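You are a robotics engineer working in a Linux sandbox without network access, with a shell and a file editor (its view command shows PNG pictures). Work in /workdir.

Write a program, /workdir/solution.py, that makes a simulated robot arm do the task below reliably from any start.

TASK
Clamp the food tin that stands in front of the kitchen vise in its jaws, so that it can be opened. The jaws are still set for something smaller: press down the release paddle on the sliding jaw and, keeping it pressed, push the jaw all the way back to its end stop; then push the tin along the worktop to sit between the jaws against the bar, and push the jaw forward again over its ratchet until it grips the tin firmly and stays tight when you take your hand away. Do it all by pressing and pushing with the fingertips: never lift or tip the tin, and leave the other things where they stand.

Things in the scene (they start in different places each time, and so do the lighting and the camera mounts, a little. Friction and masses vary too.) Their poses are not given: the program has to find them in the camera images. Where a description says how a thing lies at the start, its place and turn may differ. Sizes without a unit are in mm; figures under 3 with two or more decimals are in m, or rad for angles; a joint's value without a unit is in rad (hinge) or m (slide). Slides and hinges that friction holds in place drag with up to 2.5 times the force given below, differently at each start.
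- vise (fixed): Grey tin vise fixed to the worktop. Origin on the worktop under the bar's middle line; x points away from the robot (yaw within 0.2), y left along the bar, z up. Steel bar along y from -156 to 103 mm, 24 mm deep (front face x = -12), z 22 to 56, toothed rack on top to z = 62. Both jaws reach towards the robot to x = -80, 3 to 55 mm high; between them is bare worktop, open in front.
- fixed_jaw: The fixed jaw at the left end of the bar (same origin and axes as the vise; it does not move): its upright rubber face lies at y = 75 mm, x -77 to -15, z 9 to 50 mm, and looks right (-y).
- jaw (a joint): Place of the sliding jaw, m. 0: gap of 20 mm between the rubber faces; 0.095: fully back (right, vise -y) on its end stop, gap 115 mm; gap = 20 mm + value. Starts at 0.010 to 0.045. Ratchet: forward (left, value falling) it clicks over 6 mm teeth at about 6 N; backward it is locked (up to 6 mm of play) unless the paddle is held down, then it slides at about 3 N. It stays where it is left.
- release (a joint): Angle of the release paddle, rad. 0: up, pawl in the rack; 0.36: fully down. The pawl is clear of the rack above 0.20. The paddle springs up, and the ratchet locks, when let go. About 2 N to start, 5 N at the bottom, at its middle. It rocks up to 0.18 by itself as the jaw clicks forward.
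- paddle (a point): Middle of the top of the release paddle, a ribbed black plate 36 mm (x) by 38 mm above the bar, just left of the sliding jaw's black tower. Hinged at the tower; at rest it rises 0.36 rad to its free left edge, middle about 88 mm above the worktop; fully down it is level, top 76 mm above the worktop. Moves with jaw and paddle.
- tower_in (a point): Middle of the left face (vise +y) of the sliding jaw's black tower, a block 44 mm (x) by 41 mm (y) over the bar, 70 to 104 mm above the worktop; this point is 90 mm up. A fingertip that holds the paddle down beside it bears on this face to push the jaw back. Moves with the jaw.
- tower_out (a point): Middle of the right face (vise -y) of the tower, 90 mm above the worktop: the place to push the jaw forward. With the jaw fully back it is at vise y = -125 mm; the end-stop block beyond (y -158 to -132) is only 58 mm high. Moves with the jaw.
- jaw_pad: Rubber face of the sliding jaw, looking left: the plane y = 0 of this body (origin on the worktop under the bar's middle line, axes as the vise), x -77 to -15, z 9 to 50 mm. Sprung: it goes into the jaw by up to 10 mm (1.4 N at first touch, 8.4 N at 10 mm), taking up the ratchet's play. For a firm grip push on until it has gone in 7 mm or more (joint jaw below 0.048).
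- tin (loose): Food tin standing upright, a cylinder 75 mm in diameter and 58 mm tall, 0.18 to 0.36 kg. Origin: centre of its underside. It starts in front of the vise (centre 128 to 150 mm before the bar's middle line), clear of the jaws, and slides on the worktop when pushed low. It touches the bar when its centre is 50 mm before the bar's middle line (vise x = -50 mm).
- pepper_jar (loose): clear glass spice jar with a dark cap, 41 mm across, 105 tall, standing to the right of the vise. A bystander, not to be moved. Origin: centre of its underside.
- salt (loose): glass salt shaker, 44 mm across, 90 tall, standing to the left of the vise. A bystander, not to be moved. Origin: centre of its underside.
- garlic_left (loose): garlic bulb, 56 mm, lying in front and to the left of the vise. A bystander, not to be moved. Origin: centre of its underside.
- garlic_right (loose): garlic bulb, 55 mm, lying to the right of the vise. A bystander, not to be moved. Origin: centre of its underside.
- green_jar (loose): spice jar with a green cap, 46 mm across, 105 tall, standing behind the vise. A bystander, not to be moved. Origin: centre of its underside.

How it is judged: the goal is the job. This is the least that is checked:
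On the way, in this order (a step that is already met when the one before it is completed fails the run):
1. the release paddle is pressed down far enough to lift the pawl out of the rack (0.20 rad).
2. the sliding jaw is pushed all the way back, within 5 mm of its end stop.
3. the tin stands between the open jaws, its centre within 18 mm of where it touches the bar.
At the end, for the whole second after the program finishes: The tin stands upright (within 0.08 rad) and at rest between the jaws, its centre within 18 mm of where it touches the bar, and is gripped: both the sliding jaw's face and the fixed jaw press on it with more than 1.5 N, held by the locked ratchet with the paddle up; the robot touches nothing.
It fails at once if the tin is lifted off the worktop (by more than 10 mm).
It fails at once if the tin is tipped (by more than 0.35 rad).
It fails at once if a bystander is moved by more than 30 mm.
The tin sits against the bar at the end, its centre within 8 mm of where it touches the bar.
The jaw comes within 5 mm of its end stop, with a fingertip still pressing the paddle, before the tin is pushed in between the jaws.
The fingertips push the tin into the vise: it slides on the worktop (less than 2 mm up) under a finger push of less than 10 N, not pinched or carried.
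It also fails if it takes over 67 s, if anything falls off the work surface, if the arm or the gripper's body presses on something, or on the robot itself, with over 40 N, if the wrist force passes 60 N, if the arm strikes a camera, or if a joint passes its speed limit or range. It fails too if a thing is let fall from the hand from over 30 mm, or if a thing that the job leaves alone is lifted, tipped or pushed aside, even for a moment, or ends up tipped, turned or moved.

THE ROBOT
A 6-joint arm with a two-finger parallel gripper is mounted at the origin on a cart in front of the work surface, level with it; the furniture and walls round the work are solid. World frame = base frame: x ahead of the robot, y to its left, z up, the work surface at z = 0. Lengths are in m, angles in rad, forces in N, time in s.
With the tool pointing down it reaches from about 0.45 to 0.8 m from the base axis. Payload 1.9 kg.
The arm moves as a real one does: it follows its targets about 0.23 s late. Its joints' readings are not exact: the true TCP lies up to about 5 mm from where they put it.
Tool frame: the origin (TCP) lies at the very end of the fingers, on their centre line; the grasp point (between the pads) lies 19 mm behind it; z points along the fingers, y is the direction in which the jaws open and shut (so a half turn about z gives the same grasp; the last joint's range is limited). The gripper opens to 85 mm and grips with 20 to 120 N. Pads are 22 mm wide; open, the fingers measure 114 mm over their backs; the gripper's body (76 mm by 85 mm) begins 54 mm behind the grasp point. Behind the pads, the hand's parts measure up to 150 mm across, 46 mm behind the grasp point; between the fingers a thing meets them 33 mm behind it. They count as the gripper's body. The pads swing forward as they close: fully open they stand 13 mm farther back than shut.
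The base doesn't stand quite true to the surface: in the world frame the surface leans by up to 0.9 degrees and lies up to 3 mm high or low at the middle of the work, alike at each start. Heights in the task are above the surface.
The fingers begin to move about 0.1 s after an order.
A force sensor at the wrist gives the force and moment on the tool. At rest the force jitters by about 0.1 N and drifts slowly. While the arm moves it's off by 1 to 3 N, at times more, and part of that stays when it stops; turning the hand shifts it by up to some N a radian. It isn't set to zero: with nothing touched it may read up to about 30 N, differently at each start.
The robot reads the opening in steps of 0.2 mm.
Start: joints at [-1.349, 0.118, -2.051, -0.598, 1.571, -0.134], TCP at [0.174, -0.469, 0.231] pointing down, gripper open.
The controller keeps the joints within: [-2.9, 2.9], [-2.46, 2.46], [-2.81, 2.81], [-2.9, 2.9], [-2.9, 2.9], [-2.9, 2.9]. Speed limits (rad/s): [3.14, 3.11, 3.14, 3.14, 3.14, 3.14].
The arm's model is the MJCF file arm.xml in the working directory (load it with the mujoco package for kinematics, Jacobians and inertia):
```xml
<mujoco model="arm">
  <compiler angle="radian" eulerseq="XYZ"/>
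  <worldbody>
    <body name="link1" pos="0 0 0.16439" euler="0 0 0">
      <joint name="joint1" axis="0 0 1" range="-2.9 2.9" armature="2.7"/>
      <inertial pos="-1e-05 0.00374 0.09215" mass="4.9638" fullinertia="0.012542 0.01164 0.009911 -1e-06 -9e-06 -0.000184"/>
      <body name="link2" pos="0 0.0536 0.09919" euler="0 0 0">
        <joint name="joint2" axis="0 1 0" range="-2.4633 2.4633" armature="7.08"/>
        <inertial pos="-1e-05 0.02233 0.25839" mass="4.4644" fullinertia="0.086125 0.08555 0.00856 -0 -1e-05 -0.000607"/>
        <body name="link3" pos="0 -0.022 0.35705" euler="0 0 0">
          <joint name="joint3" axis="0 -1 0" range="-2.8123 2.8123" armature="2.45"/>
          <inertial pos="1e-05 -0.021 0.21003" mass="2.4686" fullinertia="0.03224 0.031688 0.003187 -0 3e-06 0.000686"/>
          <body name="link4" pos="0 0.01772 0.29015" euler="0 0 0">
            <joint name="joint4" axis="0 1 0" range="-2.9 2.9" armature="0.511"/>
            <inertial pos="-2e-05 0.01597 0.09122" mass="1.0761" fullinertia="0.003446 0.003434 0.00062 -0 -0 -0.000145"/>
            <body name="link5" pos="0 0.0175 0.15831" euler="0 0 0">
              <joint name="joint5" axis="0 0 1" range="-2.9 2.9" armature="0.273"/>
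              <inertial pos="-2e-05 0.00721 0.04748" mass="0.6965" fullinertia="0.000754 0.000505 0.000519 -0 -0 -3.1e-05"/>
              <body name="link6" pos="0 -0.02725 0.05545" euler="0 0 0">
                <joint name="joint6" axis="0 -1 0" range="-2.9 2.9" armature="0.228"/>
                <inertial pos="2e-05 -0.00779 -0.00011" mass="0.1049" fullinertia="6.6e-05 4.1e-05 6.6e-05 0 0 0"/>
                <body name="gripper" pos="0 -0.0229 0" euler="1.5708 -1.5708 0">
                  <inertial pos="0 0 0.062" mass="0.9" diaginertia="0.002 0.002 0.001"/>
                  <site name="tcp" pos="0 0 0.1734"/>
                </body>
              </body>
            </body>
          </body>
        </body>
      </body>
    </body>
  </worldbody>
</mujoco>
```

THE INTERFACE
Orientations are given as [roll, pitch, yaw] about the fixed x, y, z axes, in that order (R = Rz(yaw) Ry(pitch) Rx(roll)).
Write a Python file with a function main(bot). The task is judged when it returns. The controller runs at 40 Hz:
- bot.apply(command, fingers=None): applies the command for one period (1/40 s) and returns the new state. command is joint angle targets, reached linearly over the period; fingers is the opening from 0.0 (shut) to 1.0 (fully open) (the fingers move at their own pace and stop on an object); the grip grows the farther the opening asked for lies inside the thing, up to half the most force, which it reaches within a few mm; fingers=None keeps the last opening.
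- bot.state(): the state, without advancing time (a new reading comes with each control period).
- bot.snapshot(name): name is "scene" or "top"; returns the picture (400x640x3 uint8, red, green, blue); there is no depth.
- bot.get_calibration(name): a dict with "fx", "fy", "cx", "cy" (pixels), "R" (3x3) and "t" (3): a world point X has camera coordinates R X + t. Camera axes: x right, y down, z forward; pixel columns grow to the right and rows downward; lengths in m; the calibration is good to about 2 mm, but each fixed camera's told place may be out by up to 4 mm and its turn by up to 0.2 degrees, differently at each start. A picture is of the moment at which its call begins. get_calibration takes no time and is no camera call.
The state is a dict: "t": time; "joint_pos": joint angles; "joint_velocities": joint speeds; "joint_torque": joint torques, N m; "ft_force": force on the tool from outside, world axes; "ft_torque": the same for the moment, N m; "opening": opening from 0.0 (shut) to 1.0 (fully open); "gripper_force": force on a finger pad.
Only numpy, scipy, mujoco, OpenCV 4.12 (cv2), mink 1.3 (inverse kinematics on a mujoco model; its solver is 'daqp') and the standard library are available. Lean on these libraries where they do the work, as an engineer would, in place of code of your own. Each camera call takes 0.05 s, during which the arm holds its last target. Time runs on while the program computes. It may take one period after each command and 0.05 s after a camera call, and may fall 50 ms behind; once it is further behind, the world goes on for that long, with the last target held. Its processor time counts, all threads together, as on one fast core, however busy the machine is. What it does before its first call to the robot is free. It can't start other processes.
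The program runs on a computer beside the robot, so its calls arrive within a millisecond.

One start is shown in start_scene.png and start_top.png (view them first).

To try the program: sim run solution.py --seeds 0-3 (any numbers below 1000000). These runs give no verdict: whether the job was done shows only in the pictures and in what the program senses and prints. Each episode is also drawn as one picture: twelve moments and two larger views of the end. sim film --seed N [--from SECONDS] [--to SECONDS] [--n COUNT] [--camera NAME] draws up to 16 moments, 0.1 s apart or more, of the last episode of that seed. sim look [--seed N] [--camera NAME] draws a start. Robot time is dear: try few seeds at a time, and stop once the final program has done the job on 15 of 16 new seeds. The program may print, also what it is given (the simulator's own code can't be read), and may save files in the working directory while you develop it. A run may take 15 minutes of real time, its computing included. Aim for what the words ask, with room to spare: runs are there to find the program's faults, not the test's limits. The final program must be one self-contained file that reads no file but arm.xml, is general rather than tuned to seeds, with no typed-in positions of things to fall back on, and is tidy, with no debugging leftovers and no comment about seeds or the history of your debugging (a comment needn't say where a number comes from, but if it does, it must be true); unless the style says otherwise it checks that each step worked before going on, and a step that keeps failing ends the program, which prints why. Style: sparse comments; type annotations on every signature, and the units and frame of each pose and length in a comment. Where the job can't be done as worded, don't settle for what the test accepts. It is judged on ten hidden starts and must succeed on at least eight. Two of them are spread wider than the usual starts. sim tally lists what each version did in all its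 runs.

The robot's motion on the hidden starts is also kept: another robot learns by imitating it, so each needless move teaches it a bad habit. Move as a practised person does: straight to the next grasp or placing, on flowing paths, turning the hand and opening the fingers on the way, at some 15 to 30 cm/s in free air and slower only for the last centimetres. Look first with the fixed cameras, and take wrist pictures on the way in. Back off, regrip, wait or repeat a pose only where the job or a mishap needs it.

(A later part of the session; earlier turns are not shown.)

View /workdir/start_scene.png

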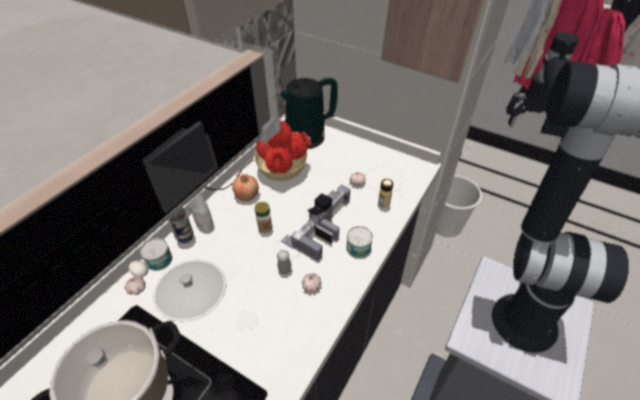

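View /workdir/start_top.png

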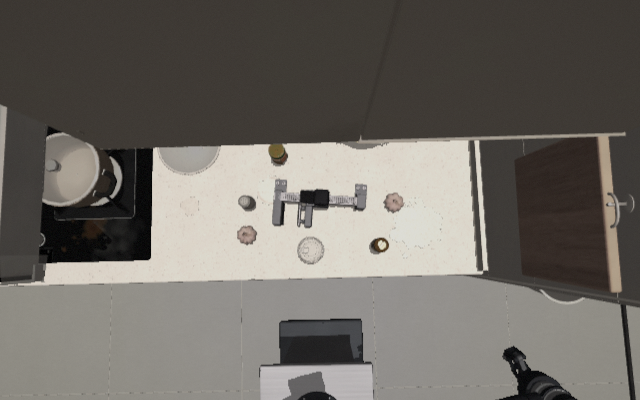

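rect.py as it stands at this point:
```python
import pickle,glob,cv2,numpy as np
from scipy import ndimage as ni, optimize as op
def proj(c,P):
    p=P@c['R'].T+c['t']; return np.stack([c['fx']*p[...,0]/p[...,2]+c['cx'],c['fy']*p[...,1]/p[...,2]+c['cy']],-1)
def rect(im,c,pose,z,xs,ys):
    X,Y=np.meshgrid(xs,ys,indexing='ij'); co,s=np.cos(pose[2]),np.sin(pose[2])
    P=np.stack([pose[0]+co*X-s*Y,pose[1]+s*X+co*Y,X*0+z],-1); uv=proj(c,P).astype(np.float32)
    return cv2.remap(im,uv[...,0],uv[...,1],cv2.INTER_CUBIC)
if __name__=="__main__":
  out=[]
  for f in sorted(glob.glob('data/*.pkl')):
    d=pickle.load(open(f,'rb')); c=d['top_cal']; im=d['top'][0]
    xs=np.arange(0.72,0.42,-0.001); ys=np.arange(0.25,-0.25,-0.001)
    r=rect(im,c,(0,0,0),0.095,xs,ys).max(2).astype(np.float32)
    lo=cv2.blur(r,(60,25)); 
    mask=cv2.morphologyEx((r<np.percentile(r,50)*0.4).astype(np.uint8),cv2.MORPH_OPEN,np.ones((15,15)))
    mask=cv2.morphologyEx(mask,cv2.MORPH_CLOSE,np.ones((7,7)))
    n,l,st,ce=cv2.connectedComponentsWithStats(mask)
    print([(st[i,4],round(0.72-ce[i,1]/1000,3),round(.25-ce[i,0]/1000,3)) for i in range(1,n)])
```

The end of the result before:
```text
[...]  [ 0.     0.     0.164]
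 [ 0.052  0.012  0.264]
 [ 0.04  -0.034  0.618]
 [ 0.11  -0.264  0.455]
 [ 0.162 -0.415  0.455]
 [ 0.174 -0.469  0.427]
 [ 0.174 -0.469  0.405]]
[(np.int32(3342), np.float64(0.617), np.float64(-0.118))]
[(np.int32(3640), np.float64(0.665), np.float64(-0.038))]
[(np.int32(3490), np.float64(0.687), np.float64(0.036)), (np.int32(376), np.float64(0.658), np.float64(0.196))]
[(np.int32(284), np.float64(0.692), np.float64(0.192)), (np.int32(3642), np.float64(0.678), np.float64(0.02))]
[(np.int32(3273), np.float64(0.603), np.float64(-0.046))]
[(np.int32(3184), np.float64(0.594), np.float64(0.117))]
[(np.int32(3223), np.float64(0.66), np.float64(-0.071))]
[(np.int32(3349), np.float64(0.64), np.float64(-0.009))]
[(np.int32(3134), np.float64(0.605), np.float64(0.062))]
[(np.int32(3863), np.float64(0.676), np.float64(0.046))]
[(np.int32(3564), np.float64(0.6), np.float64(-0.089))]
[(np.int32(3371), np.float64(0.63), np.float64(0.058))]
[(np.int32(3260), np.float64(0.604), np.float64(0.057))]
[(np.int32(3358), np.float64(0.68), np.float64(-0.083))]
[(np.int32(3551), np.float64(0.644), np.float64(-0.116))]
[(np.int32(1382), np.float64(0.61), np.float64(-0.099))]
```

```bash
cd /workdir; cat > fit0.py <<'E'
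from rect import *
# x0,y0,x1,y1,z, moving ; dark side on the left of the direction
def segs():
    S=[]
    def add(a,b,z,mv,n):S.append((a,b,z,mv,n))
    add((22,7),(22,-26),101,1,(1,0)); add((-22,7),(-22,-26),101,1,(-1,0)); add((-16,-30),(16,-30),101,1,(0,-1))
    add((18,14),(18,46),88,1,(1,0)); add((-18,14),(-18,46),88,1,(-1,0)); add((-15,49),(15,49),94,1,(0,1))
    add((-75,103),(0,103),53,0,(0,1)); add((-80,80),(-80,100),53,0,(-1,0)); add((-75,75),(-20,75),50,0,(0,-1))
    add((-15,-158),(10,-158),56,0,(0,-1)); add((12,-128),(12,-85),56,0,(1,0));add((-12,-128),(-12,-85),40,0,(-1,0))
    P=[];N=[];M=[]
    for a,b,z,mv,n in S:
        k=int(np.hypot(a[0]-b[0],a[1]-b[1])/3)+1
        for t in np.linspace(0,1,k):P.append([a[0]+t*(b[0]-a[0]),a[1]+t*(b[1]-a[1]),z]);N.append([*n,0]);M.append(mv)
    return np.array(P)/1000,np.array(N,float),np.array(M)
P,N,M=segs()
def score(g,c,p,w):
    Q=P.copy();Q[:,1]-=M*p[3];co,s=np.cos(p[2]),np.sin(p[2]);R=np.array([[co,-s,0],[s,co,0],[0,0,1]])
    f=lambda Z:ni.map_coordinates(g,proj(c,Z@R.T+[p[0],p[1],0]).T[::-1],order=1)
    return np.mean(np.tanh((f(Q+w*N)-f(Q-w*N))/60))
poses=[];out=[];R0=[]
for f in sorted(glob.glob('data/*.pkl')):
    d=pickle.load(open(f,'rb')); c=d['top_cal']; im=d['top'][0]
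    xs=np.arange(0.72,0.42,-0.001); ys=np.arange(0.25,-0.25,-0.001)
    r=cv2.blur(rect(im,c,(0,0,0),0.095,xs,ys).max(2).astype(np.float32),(70,33))
    i,j=np.unravel_index(r.argmin(),r.shape); g=im.astype(np.float32).mean(2)
    best=[]
    for yaw in np.arange(-.25,.26,.05):
        for q in np.arange(.005,.055,.005):
            o=0.0095-q; p=[xs[i]+np.sin(yaw)*o,ys[j]-np.cos(yaw)*o,yaw,q]; best.append((score(g,c,p,.005),p))
    p=np.array(max(best)[1])
    for w in (.005,.002):
        r=op.minimize(lambda p:-score(g,c,p,w),p,method='Nelder-Mead',options=dict(initial_simplex=np.vstack([p,p+np.diag([.003,.003,.03,.003])]),xatol=1e-4));p=r.x
    print(p.round(4),round(r.fun,3));poses.append(p)
    out.append(rect(im,c,p,0.055,np.arange(.07,-.2,-.0007),np.arange(.13,-.18,-.0007))[...,::-1])
    pj=[p[0]+np.sin(p[2])*p[3],p[1]-np.cos(p[2])*p[3],p[2]]
    R0.append(np.hstack([rect(im,c,p,0.055,np.arange(.07,-.1,-.00025),np.arange(.13,-.18,-.00025)),rect(im,c,pj,0.095,np.arange(.07,-.1,-.00025),np.arange(.08,-.06,-.00025))])[...,::-1])
cv2.imwrite('r.png',np.vstack([np.hstack(out[i:i+4]) for i in range(0,16,4)]))
a=np.mean(R0,0).astype(np.uint8)
for k in range(0,a.shape[1],40):a[::4,k]=(0,0,255)
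for k in range(0,a.shape[0],40):a[k,::4]=(0,0,255)
cv2.imwrite('avg.png',a); np.save('poses.npy',poses)
E
python fit0.py
```

View /workdir/r.png

View /workdir/avg.png

```text
[ 0.6236 -0.0905 -0.2022  0.0337] -0.675
[ 0.6674 -0.0331  0.0515  0.0123] -0.549
[0.6884 0.0406 0.0316 0.0108] -0.635
[ 0.6823  0.0409 -0.1089  0.0265] -0.553
[ 0.6077 -0.012  -0.0923  0.0406] -0.579
[ 0.5975  0.1337 -0.1909  0.0238] -0.534
[ 0.6645 -0.0363 -0.0892  0.0403] -0.528
[ 0.6417 -0.0052 -0.086   0.0106] -0.651
[ 0.6058  0.0736 -0.0645  0.0188] -0.545
[0.6795 0.0575 0.0405 0.0173] -0.596
[ 0.6094 -0.0572 -0.1926  0.0398] -0.586
[0.6307 0.0855 0.0456 0.0336] -0.601
[ 0.6049  0.0617 -0.1857  0.0113] -0.578
[ 0.6793 -0.0483  0.0624  0.0408] -0.631
[ 0.6458 -0.0972  0.0548  0.0257] -0.509
[ 0.61   -0.1017 -0.0192  0.0236] -0.575
```

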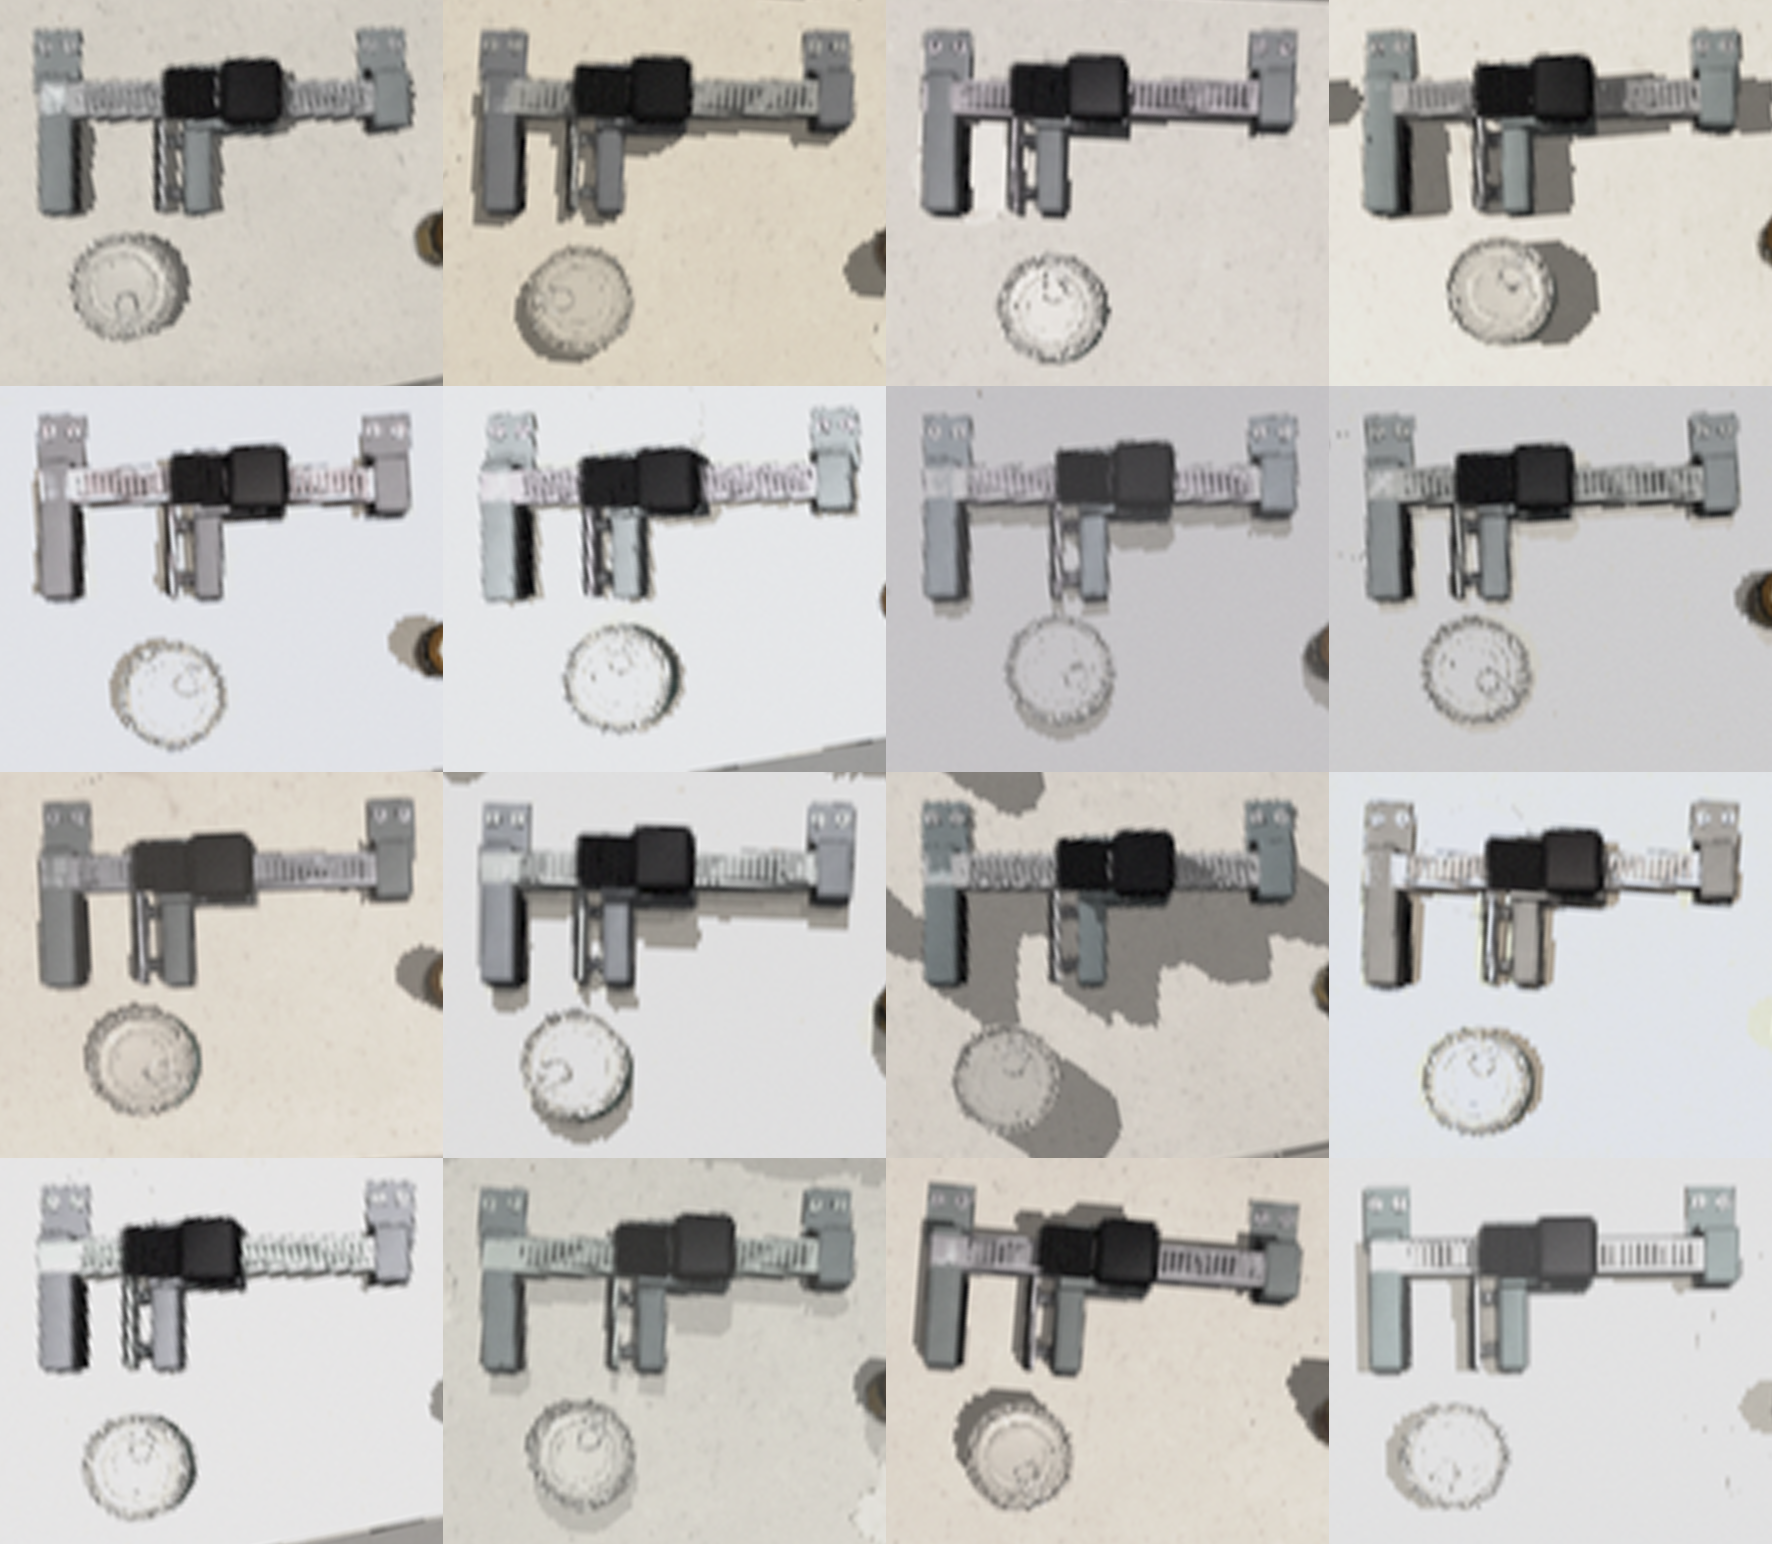

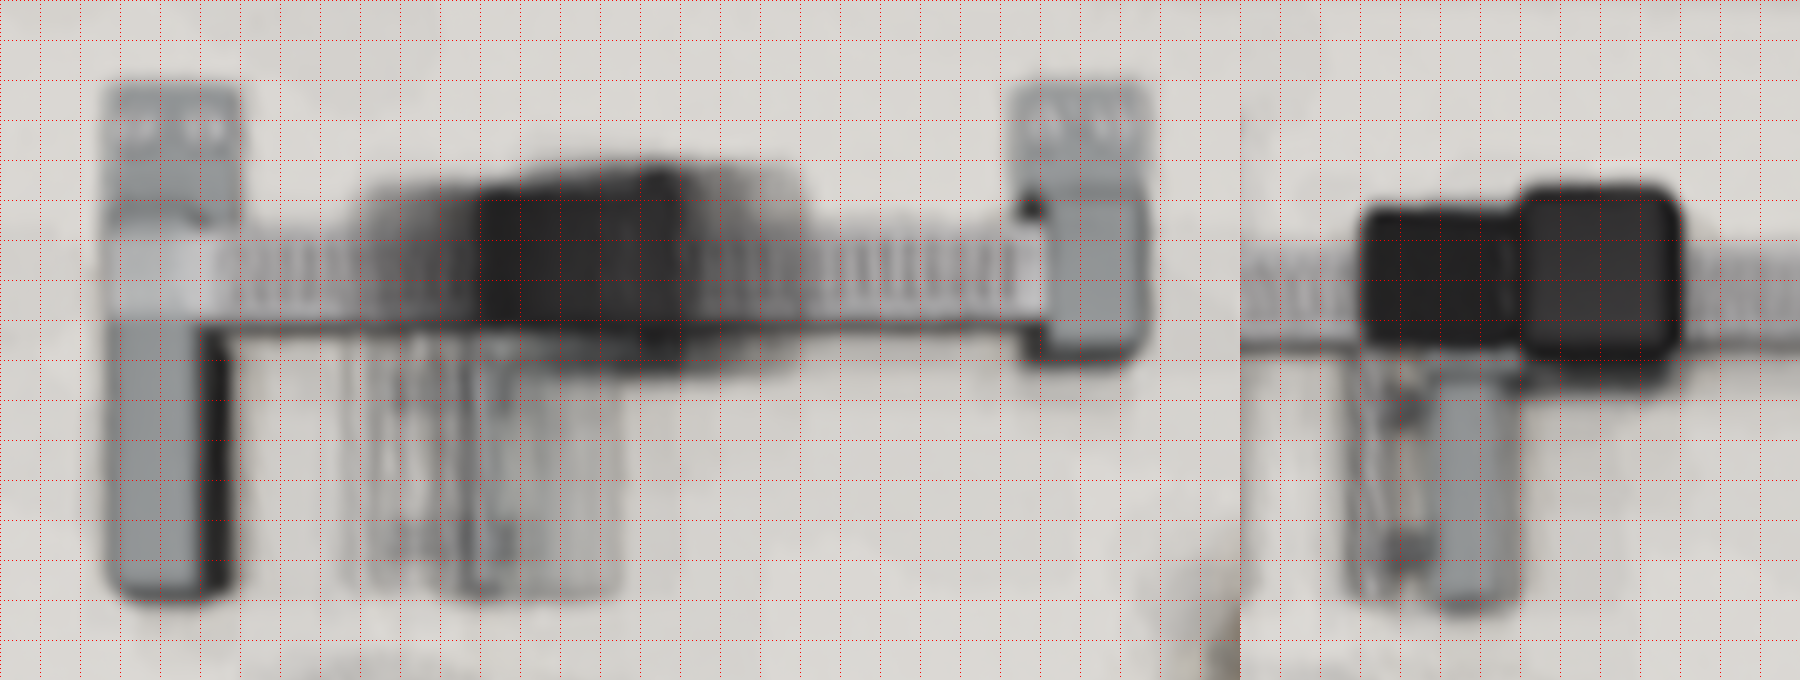

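```bash
cd /workdir; cat > feet.py <<'E'
from rect import *
poses=np.load('poses.npy')
for k,(f,p) in enumerate(zip(sorted(glob.glob('data/*.pkl')),poses)):
    d=pickle.load(open(f,'rb')); c=d['top_cal']; g=d['top'][0].astype(np.float32).mean(2)
    o=[]
    ys=np.arange(.12,.06,-.0005); r=np.gradient(rect(g,c,p,.005,np.arange(.03,.05,.001),ys).mean(0)); o+=[ys[r.argmin()],ys[r.argmax()]]
    ys=np.arange(-.11,-.18,-.0005); r=np.gradient(rect(g,c,p,.005,np.arange(.035,.05,.001),ys).mean(0)); o+=[ys[r[:50].argmin()],ys[70+r[70:].argmax()]]
    xs=np.arange(.075,.048,-.0005)
    for y in(.088,-.145):
        r=np.gradient(rect(g,c,p,.005,xs,np.arange(y-.012,y+.012,.001)).mean(1)); o+=[xs[r.argmin()]]
    print((np.array(o)*1000).round(1))
E
python feet.py
cat > vision.py <<'E'
from __future__ import annotations

import cv2
import numpy as np
from scipy import ndimage, optimize

Array = np.ndarray

TIN_RADIUS, TIN_HEIGHT = 0.0375, 0.058
# Edges of the vise seen from above, in mm in the vise frame (sliding parts at jaw = 0):
# start (x, y), end (x, y), height, direction towards the brighter side, slides with the jaw.
VISE_EDGES = [
    ((22, 7), (22, -26), 102, (1, 0), True),
    ((-16, -30), (16, -30), 101, (0, -1), True),
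    ((18, 14), (18, 46), 88, (1, 0), True),
    ((-18, 14), (-18, 46), 88, (-1, 0), True),
    ((-15, 49), (15, 49), 94, (0, 1), True),
    ((-75, 103), (10, 103), 53, (0, 1), False),
    ((-80, 80), (-80, 100), 20, (-1, 0), False),
    ((-75, 80), (-18, 80), 54, (0, 1), False),
    ((-12, -128), (-12, -82), 56, (1, 0), False),
    ((-12, 72), (-12, 48), 56, (1, 0), False),
    ((12, -120), (12, -82), 56, (1, 0), False),
    ((-15, -158), (15, -158), 56, (0, -1), False),
    ((57, 74), (57, 104), 5, (1, 0), False),
    ((25, 107), (54, 107), 5, (0, 1), False),
    ((25, 71), (54, 71), 5, (0, -1), False),
    ((57, -160), (57, -130), 5, (1, 0), False),
    ((30, -127), (54, -127), 5, (0, 1), False),
    ((30, -163), (54, -163), 5, (0, -1), False),
]

def rot_z(yaw: float) -> Array:
    c, s = np.cos(yaw), np.sin(yaw)
    return np.array([[c, -s, 0.0], [s, c, 0.0], [0.0, 0.0, 1.0]])

class View:
    def __init__(self, image, cal):
        self.grey = image.astype(np.float32).mean(axis=2); self.cal = cal
    def sample(self, points):
        cal = self.cal
        p = points @ cal["R"].T + cal["t"]
        rows = cal["fy"] * p[..., 1] / p[..., 2] + cal["cy"]
        cols = cal["fx"] * p[..., 0] / p[..., 2] + cal["cx"]
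        return ndimage.map_coordinates(self.grey, [rows, cols], order=1, mode="nearest")

def edge_points():
    rows = []
    for a, b, z, n, slides in VISE_EDGES:
        for xy in np.linspace(a, b, int(np.hypot(*np.subtract(a, b)) / 3) + 1):
            rows.append([*(xy / 1000), z / 1000, *n, 0.0, slides])
    t = np.array(rows)
    return t[:, :3], t[:, 3:6], t[:, 6]
P,N,M=edge_points()
def score(view,p,w):
    R=rot_z(p[2]); Q=(P-np.outer(M*p[3],[0,1,0]))@R.T+[p[0],p[1],0]; n=w*N@R.T
    a,b=view.sample(np.stack([Q+n,Q-n]))
    return np.tanh((a-b)/50).mean()
def grid(xs,ys,z):
    return np.stack(np.meshgrid(xs,ys,[z],indexing='ij'),-1)[:,:,0]
def find_vise(view):
    pts=grid(np.arange(.48,.78,.002),np.arange(-.28,.28,.002),.095)
    g=view.sample(pts)
    inner=cv2.blur(g,(36,16)); 
    ring=np.minimum(np.roll(inner,22,0),np.roll(inner,-22,0))
    c=ring-2*inner
    c[:10]=c[-10:]=-1e3
    c0=pts[np.unravel_index(c.argmax(),c.shape)]
    cand=[]
    for yaw in np.arange(-.32,.33,.04):
        for q in np.arange(.005,.056,.005):
            p=np.array([*(c0-rot_z(yaw)@[0,.0095-q,0])[:2],yaw,q]); cand.append((score(view,p,.006),p))
    cand.sort(key=lambda t:-t[0]); res=[]
    for _,p in cand[:3]:
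        for w in(.004,.002):
            r=optimize.minimize(lambda p:-score(view,p,w),p,method='Nelder-Mead',options=dict(initial_simplex=np.vstack([p,p+np.diag([.003,.003,.03,.003])]),xatol=2e-4,fatol=1e-3));p=r.x
        res.append((r.fun,p))
    return min(res,key=lambda t:t[0]),res
def find_tin(view,p):
    R=rot_z(p[2]); o=np.array([p[0],p[1],0])
    a=np.linspace(0,2*np.pi,64,endpoint=False); u=np.stack([np.cos(a),np.sin(a),0*a],-1)
    def sc(C):
        W=(C@R.T+o)[...,None,:]
        i,m,e=(view.sample(W+r*u) for r in (.0325,.0365,.0415))
        return (np.tanh((i-m)/25)+np.tanh((e-m)/25)).mean(-1)/2
    C=grid(np.arange(-.175,-.105,.002),np.arange(-.05,.1,.002),TIN_HEIGHT); s=sc(C); c=C[np.unravel_index(s.argmax(),s.shape)]
    far=s[np.linalg.norm(C-c,axis=-1)>.008].max()
    C=grid(c[0]+np.arange(-.002,.0021,.0005),c[1]+np.arange(-.002,.0021,.0005),TIN_HEIGHT); s=sc(C); c=C[np.unravel_index(s.argmax(),s.shape)]
    return c,s.max(),far
if __name__=="__main__":
    import pickle,glob,time
    from rect import rect
    out=[];poses=[]
    for f in sorted(glob.glob('data/*.pkl'))[:16]:
        d=pickle.load(open(f,'rb')); v=View(d['top'][0],d['top_cal']); t=time.time()
        (s,p),res=find_vise(v); c,ts,far=find_tin(v,p); poses.append(p)
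        print(p.round(4),round(s,2),[round(float(r[0]),2) for r in res],c.round(4),round(ts,2),round(far,2),round(time.time()-t,2))
        im=rect(d['top'][0],v.cal,p,0.058,np.arange(.07,-.2,-.0007),np.arange(.13,-.18,-.0007))[...,::-1].copy()
        px=lambda x,y:(int((.13-y)/.0007),int((.07-x)/.0007))
        cv2.circle(im,px(*c[:2]),int(.0375/.0007),(0,0,255),1)
        cv2.rectangle(im,px(.012,.103),px(-.012,-.156),(0,255,0),1);cv2.rectangle(im,px(-.012,.075),px(-.08,.055-p[3]),(0,255,0),1)
        out.append(im)
    cv2.imwrite('r.png',np.vstack([np.hstack(out[i:i+4]) for i in range(0,16,4)])); np.save('poses.npy',poses)
E
python vision.py; python feet.py
```

View /workdir/r.png

```text
[ 110.    74.5 -124.5 -160.5   56.5   57.5]
[ 109.5   74.  -125.  -161.    57.5   58. ]
[ 110.5   74.5 -124.  -160.    58.5   59.5]
[ 113.    75.5 -123.  -160.5   57.    58.5]
[ 110.    74.5 -124.5 -161.5   56.5   57.5]
[  78.5   75.  -123.5 -160.    55.5   59.5]
[ 110.5   74.  -125.  -161.5   58.    59. ]
[ 111.    75.5 -124.  -160.    57.    58.5]
[ 109.    73.5 -125.5 -161.    56.5   58.5]
[ 110.5   74.5 -125.  -161.    58.5   59.5]
[ 110.5   72.  -124.5 -161.5   56.    57. ]
[ 114.    76.5 -122.  -158.    57.5   58. ]
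[ 110.5   74.5 -124.5 -161.    56.5   60. ]
[ 110.   74. -125. -161.   58.   58.]
[ 103.5   69.  -130.5 -166.5   61.    48.5]
[ 110.    75.  -124.  -161.5   56.    57.5]
[ 0.6252 -0.0892 -0.1915  0.0353] -0.74 [-0.74, -0.74, -0.74] [-0.1315  0.04    0.058 ] 0.61 0.14 0.09
[ 0.6688 -0.0314  0.0562  0.0138] -0.74 [-0.74, -0.74, -0.74] [-0.1435  0.0355  0.058 ] 0.64 0.14 0.09
[0.6898 0.0436 0.0342 0.0137] -0.83 [-0.83, -0.83, -0.83] [-0.148  0.01   0.058] 0.74 0.15 0.1
[ 0.6849  0.0438 -0.0976  0.0296] -0.72 [-0.72, -0.72, -0.72] [-0.1365  0.006   0.058 ] 0.67 0.18 0.1
[ 0.6095 -0.0099 -0.0849  0.0426] -0.79 [-0.79, -0.79, -0.79] [-0.1465  0.011   0.058 ] 0.68 0.13 0.09
[ 0.5994  0.1349 -0.1672  0.0255] -0.64 [-0.64, -0.64, -0.64] [-0.136  0.007  0.058] 0.84 0.15 0.09
[ 0.6665 -0.0347 -0.0855  0.0419] -0.67 [-0.67, -0.67, -0.67] [-0.132  0.007  0.058] 0.56 0.16 0.09
[ 0.6432 -0.0029 -0.0755  0.013 ] -0.78 [-0.78, -0.78, -0.78] [-0.1305  0.0255  0.058 ] 0.55 0.1 0.09
[ 0.6074  0.0744 -0.0519  0.0192] -0.71 [-0.71, -0.71, -0.71] [-0.1325  0.0305  0.058 ] 0.71 0.1 0.1
[0.6817 0.0599 0.0448 0.0195] -0.76 [-0.76, -0.76, -0.42] [-0.1395  0.0345  0.058 ] 0.82 0.14 0.1
[ 0.6113 -0.0556 -0.1861  0.0417] -0.7 [-0.7, -0.7, -0.7] [-0.148   0.0425  0.058 ] 0.5 0.19 0.09
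[0.6317 0.0899 0.0546 0.0378] -0.74 [-0.74, -0.74, -0.74] [-0.147  0.022  0.058] 0.79 0.12 0.1
[ 0.6075  0.0628 -0.1678  0.0128] -0.74 [-0.74, -0.74, -0.74] [-0.148  0.033  0.058] 0.69 0.11 0.09
[ 0.6808 -0.0466  0.0654  0.0423] -0.74 [-0.74, -0.74, -0.74] [-0.1405  0.033   0.058 ] 0.5 0.19 0.11
[ 0.6468 -0.0979  0.0059  0.0251] -0.65 [-0.65, -0.65, -0.65] [-0.1395  0.033   0.058 ] 0.55 0.25 0.1
[ 0.6117 -0.1001 -0.0014  0.0251] -0.71 [-0.71, -0.71, -0.71] [-0.1395  0.0455  0.058 ] 0.56 0.11 0.1
[ 108.    72.5 -127.  -162.5   56.5   54.5]
[ 107.5   72.  -127.  -162.5   56.5   56. ]
[ 107.5   71.5 -127.  -163.    57.5   55.5]
[ 109.5   72.  -126.5 -164.    57.5   54.5]
[ 107.5   72.  -127.  -164.    55.5   54.5]
[  76.    72.5 -133.5 -162.5   56.5   54.5]
[ 108.5   72.  -127.5 -163.5   57.    56.5]
[ 108.5   72.5 -126.5 -163.    56.5   55.5]
[ 107.5   72.  -126.5 -162.5   56.    55.5]
[ 108.    72.  -127.5 -163.5   56.5   57. ]
[ 108.5   70.  -126.5 -164.    55.5   54.5]
[ 109.5   72.  -126.5 -162.5   57.    56. ]
[ 108.    72.5 -127.  -163.    56.    55. ]
[ 108.    72.5 -126.5 -162.5   56.5   56. ]
[ 106.5   71.5 -128.  -163.5   55.5   54. ]
[ 108.    72.5 -126.  -164.    56.    53.5]
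```

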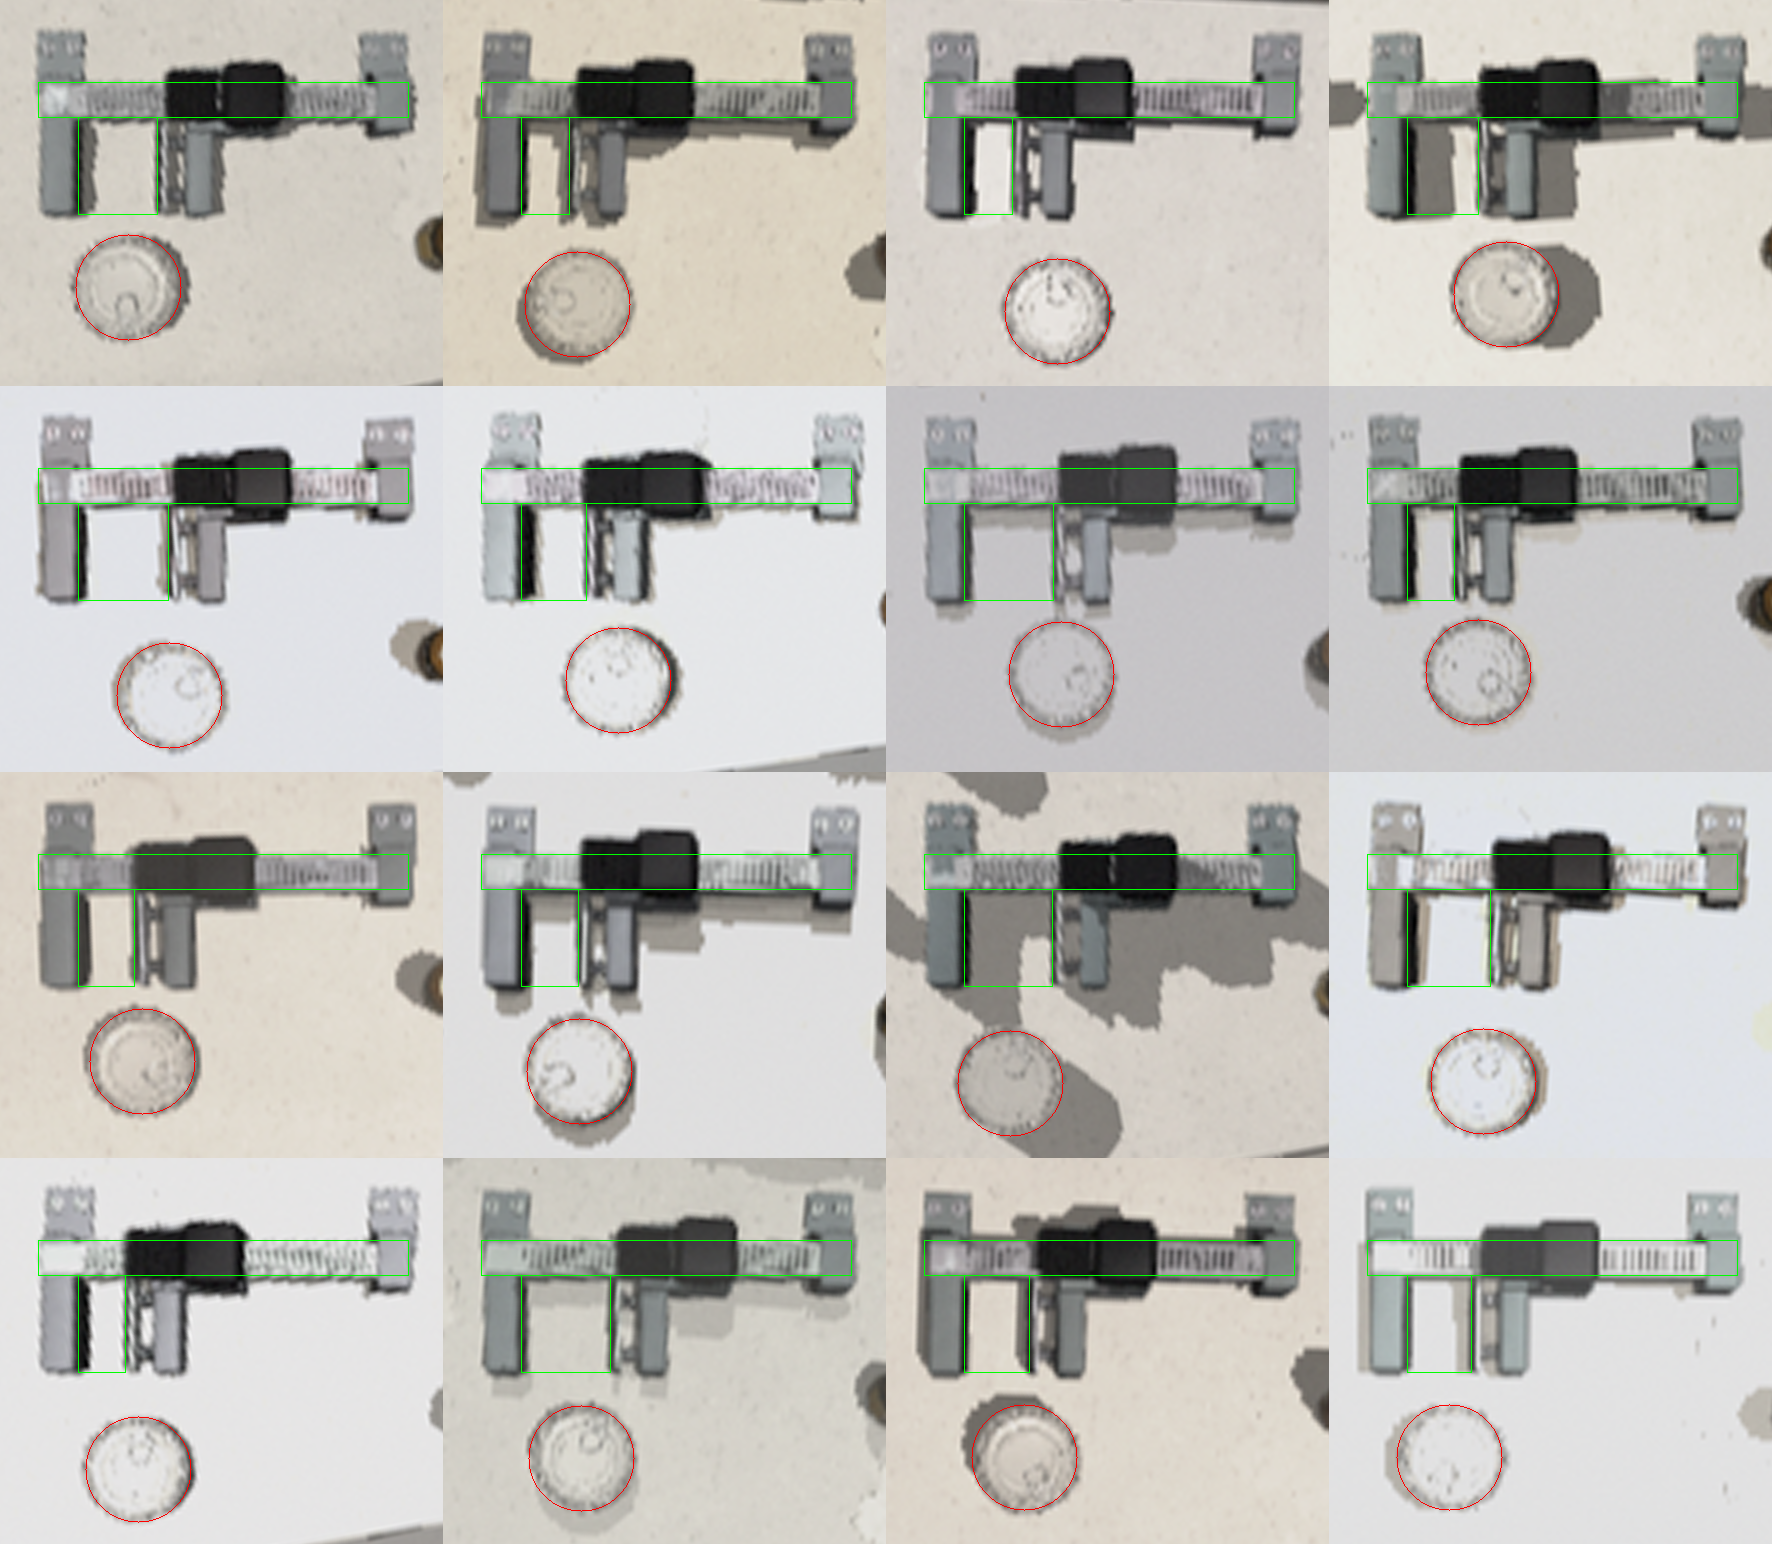

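```bash
cd /workdir; mkdir -p logs; sed -e '/^if __name__/,$d' vision.py > exp1.py; cat >> exp1.py <<'E'
import mujoco, mink, pickle, time
from scipy.interpolate import BSpline
DT=1/40
LOG=[]
class Arm:
    def __init__(s,bot):
        s.bot=bot; s.m=mujoco.MjModel.from_xml_path("arm.xml"); s.d=mujoco.MjData(s.m)
        s.cfg=mink.Configuration(s.m); s.task=mink.FrameTask("tcp","site",1.0,0.5); s.lim=[mink.ConfigurationLimit(s.m)]
        s.st=bot.state(); s.cfg.update(s.st["joint_pos"]); s.tag=''
    def frame(s,p):
        s.R=rot_z(p[2]); s.o=np.array([p[0],p[1],0]); s.vy=p[2]
        s.p=s.tcp(); R=s.R.T@s.d.site_xmat[0].reshape(3,3); s.yaw=np.arctan2(R[1,0],R[0,0]); s.g=1.0
    def tcp(s):
        s.d.qpos[:]=s.st["joint_pos"]; mujoco.mj_kinematics(s.m,s.d); return s.R.T@(s.d.site_xpos[0]-s.o)
    def f(s): return s.R.T@s.st["ft_force"]
    def step(s,p,yaw=None):
        s.p=np.array(p); s.yaw=s.yaw if yaw is None else yaw
        s.task.set_target(mink.SE3.from_rotation_and_translation(mink.SO3.from_rpy_radians(np.pi,0,s.vy+s.yaw),s.R@s.p+s.o))
        for _ in range(2): s.cfg.integrate_inplace(mink.solve_ik(s.cfg,[s.task],1.0,"daqp",damping=1e-6,limits=s.lim),1.0)
        s.st=s.bot.apply(s.cfg.q.copy(),s.g)
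        LOG.append((s.tag,s.st['t'],s.p.copy(),s.tcp(),s.f(),s.cfg.q.copy(),dict(s.st)))
    def fly(s,pts,yaw,v1,vmax=.28,a=.7):
        c=np.array([s.p,*pts]);k=min(3,len(c)-1)
        u=BSpline(np.r_[[0]*k,np.linspace(0,1,len(c)-k+1),[1]*k],c,k)(np.linspace(0,1,300))
        L=np.r_[0,np.cumsum(np.linalg.norm(np.diff(u,axis=0),axis=1))]; d=0;v=0;y0=s.yaw
        while d<L[-1]:
            v=min(vmax,v+a*DT,np.sqrt(max(v1,.01)**2+2*a*max(L[-1]-d-v*DT,0))); d+=v*DT
            w=np.clip(d/L[-1]/.9,0,1); s.step([np.interp(d,L,u[:,i]) for i in range(3)],y0+(yaw-y0)*w*w*(3-2*w))
    def hold(s,t):
        for _ in range(int(t/DT)): s.step(s.p)
def main(bot):
    snaps=[]
    def snap(): snaps.append({n:(bot.snapshot(n),bot.get_calibration(n)) for n in('top','scene')})
    A=Arm(bot); v=View(bot.snapshot("top"),bot.get_calibration("top")); (sc,p),_=find_vise(v); tin,ts,_=find_tin(v,p); print(p,tin)
    A.frame(p); H=-np.pi/2; V=np.array
    try:
        y=.011-p[3]+.025; A.g=.03; A.tag='fly1'
        A.fly([V([0,y,.2])*.7+A.p*.3,[0,y,.18],[0,y,.112]],H,.03)
        A.hold(.6); f0=A.f(); A.tag='press'
        while (A.f()-f0)[2]<6 and A.p[2]>.06: A.step(A.p+[0,0,-.02*DT])
        A.hold(.6); A.tag='slide'
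        while True:
            f=A.f()-f0; sp=.05 if A.p[1]>-.06 else .015
            if f[1]>16 or A.p[1]<-.095: break
            A.step(A.p+[0,-sp*DT,np.clip(.001*(f[2]-7),-.01,.01)*DT])
        A.hold(.6); print('stop',A.tcp(),A.f()-f0)
        A.tag='fly2'; A.g=.3
        tgt=V([-.05,.022,.02]); t0=V([tin[0],tin[1],.02]); u=(tgt-t0)/np.linalg.norm(tgt-t0); st=t0-u*(.0352+.011+.015)
        A.fly([A.p+[0,.012,.07],st+[0,0,.11],st+[0,0,.05],st],np.arctan2(u[1],u[0]),0)
        A.hold(.6); f0=A.f(); A.tag='push'; snap()
        while True:
            left=(tgt-A.p)@u-.0462; f=-(A.f()-f0)@u
            if f>6 or left<-.012: break
            A.step(A.p+u*DT*(.05 if left>.012 else .008))
        A.hold(.6); print('bar',(tgt-A.tcp())@u-.0462,A.f()-f0)
        A.tag='fly3';A.g=.03; e=V([0,-.125-.011-.015,.084])
        A.fly([A.p-u*.025,A.p-u*.025+[0,0,.1],e+[-.06,-.01,.04],e+[0,-.01,.01],e],H,0)
        A.hold(.6); f0=A.f(); A.tag='close'; snap()
        while True:
            f=-(A.f()-f0)[1]
            if f>28 or A.p[1]>-.07: break
            A.step(A.p+[0,DT*(.04 if A.p[1]<-.1 else .012),0])
        A.hold(.6); print('closed',A.tcp(),A.f()-f0); A.tag='away'
        A.fly([A.p+[0,-.025,0],A.p+[-.02,-.03,.08],A.p+[-.15,-.12,.1]],H,0); A.hold(.4); snap()
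    finally:
        pickle.dump((LOG,snaps,p,tin),open(f'logs/e_{p[0]:.3f}_{p[1]:.3f}.pkl','wb'))
E
sim run exp1.py --seeds 0-1; ls logs pics; python -c "import matplotlib"
```

```text
seed 0: stopped at 16.20 s: the force at the wrist passed 60 N (16.2 s, 0.07 s of it while the program computed)
  peaks (forces smoothed over 0.04 s; joint_speed as a share of its limit): {'wrist_N': 62.97, 'joint_speed': 0.48}
  printed:
    [ 0.62522191 -0.08918429 -0.19154291  0.03534442] [-0.1315  0.04    0.058 ]
    stop [-0.000326   -0.07971836  0.07489258] [-13.22338249  23.72135984  21.37560408]
    bar 0.00026201807891357287 [-29.86629999   0.68933362  24.55862549]
seed 1: stopped at 10.30 s: the force at the wrist passed 60 N (10.3 s, 0.09 s of it while the program computed)
  peaks (forces smoothed over 0.04 s; joint_speed as a share of its limit): {'wrist_N': 61.85, 'joint_speed': 0.62}
  printed:
    [ 0.66877246 -0.03137119  0.05619488  0.01375113] [-0.1435  0.0355  0.058 ]
    stop [-0.00010903 -0.00170692  0.08482408] [-32.83017279  38.66099609  28.88113322]
seed 0 drawn, picture: /workdir/pics/film_18_0.png
seed 1 drawn, picture: /workdir/pics/film_18_1.png
2 run
logs:
e_0.625_-0.089.pkl
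e_0.669_-0.031.pkl

pics:
film_18_0.png
film_18_1.png
Traceback (most recent call last):
  File "<string>", line 1, in <module>
    import matplotlib
ModuleNotFoundError: No module named 'matplotlib'
```

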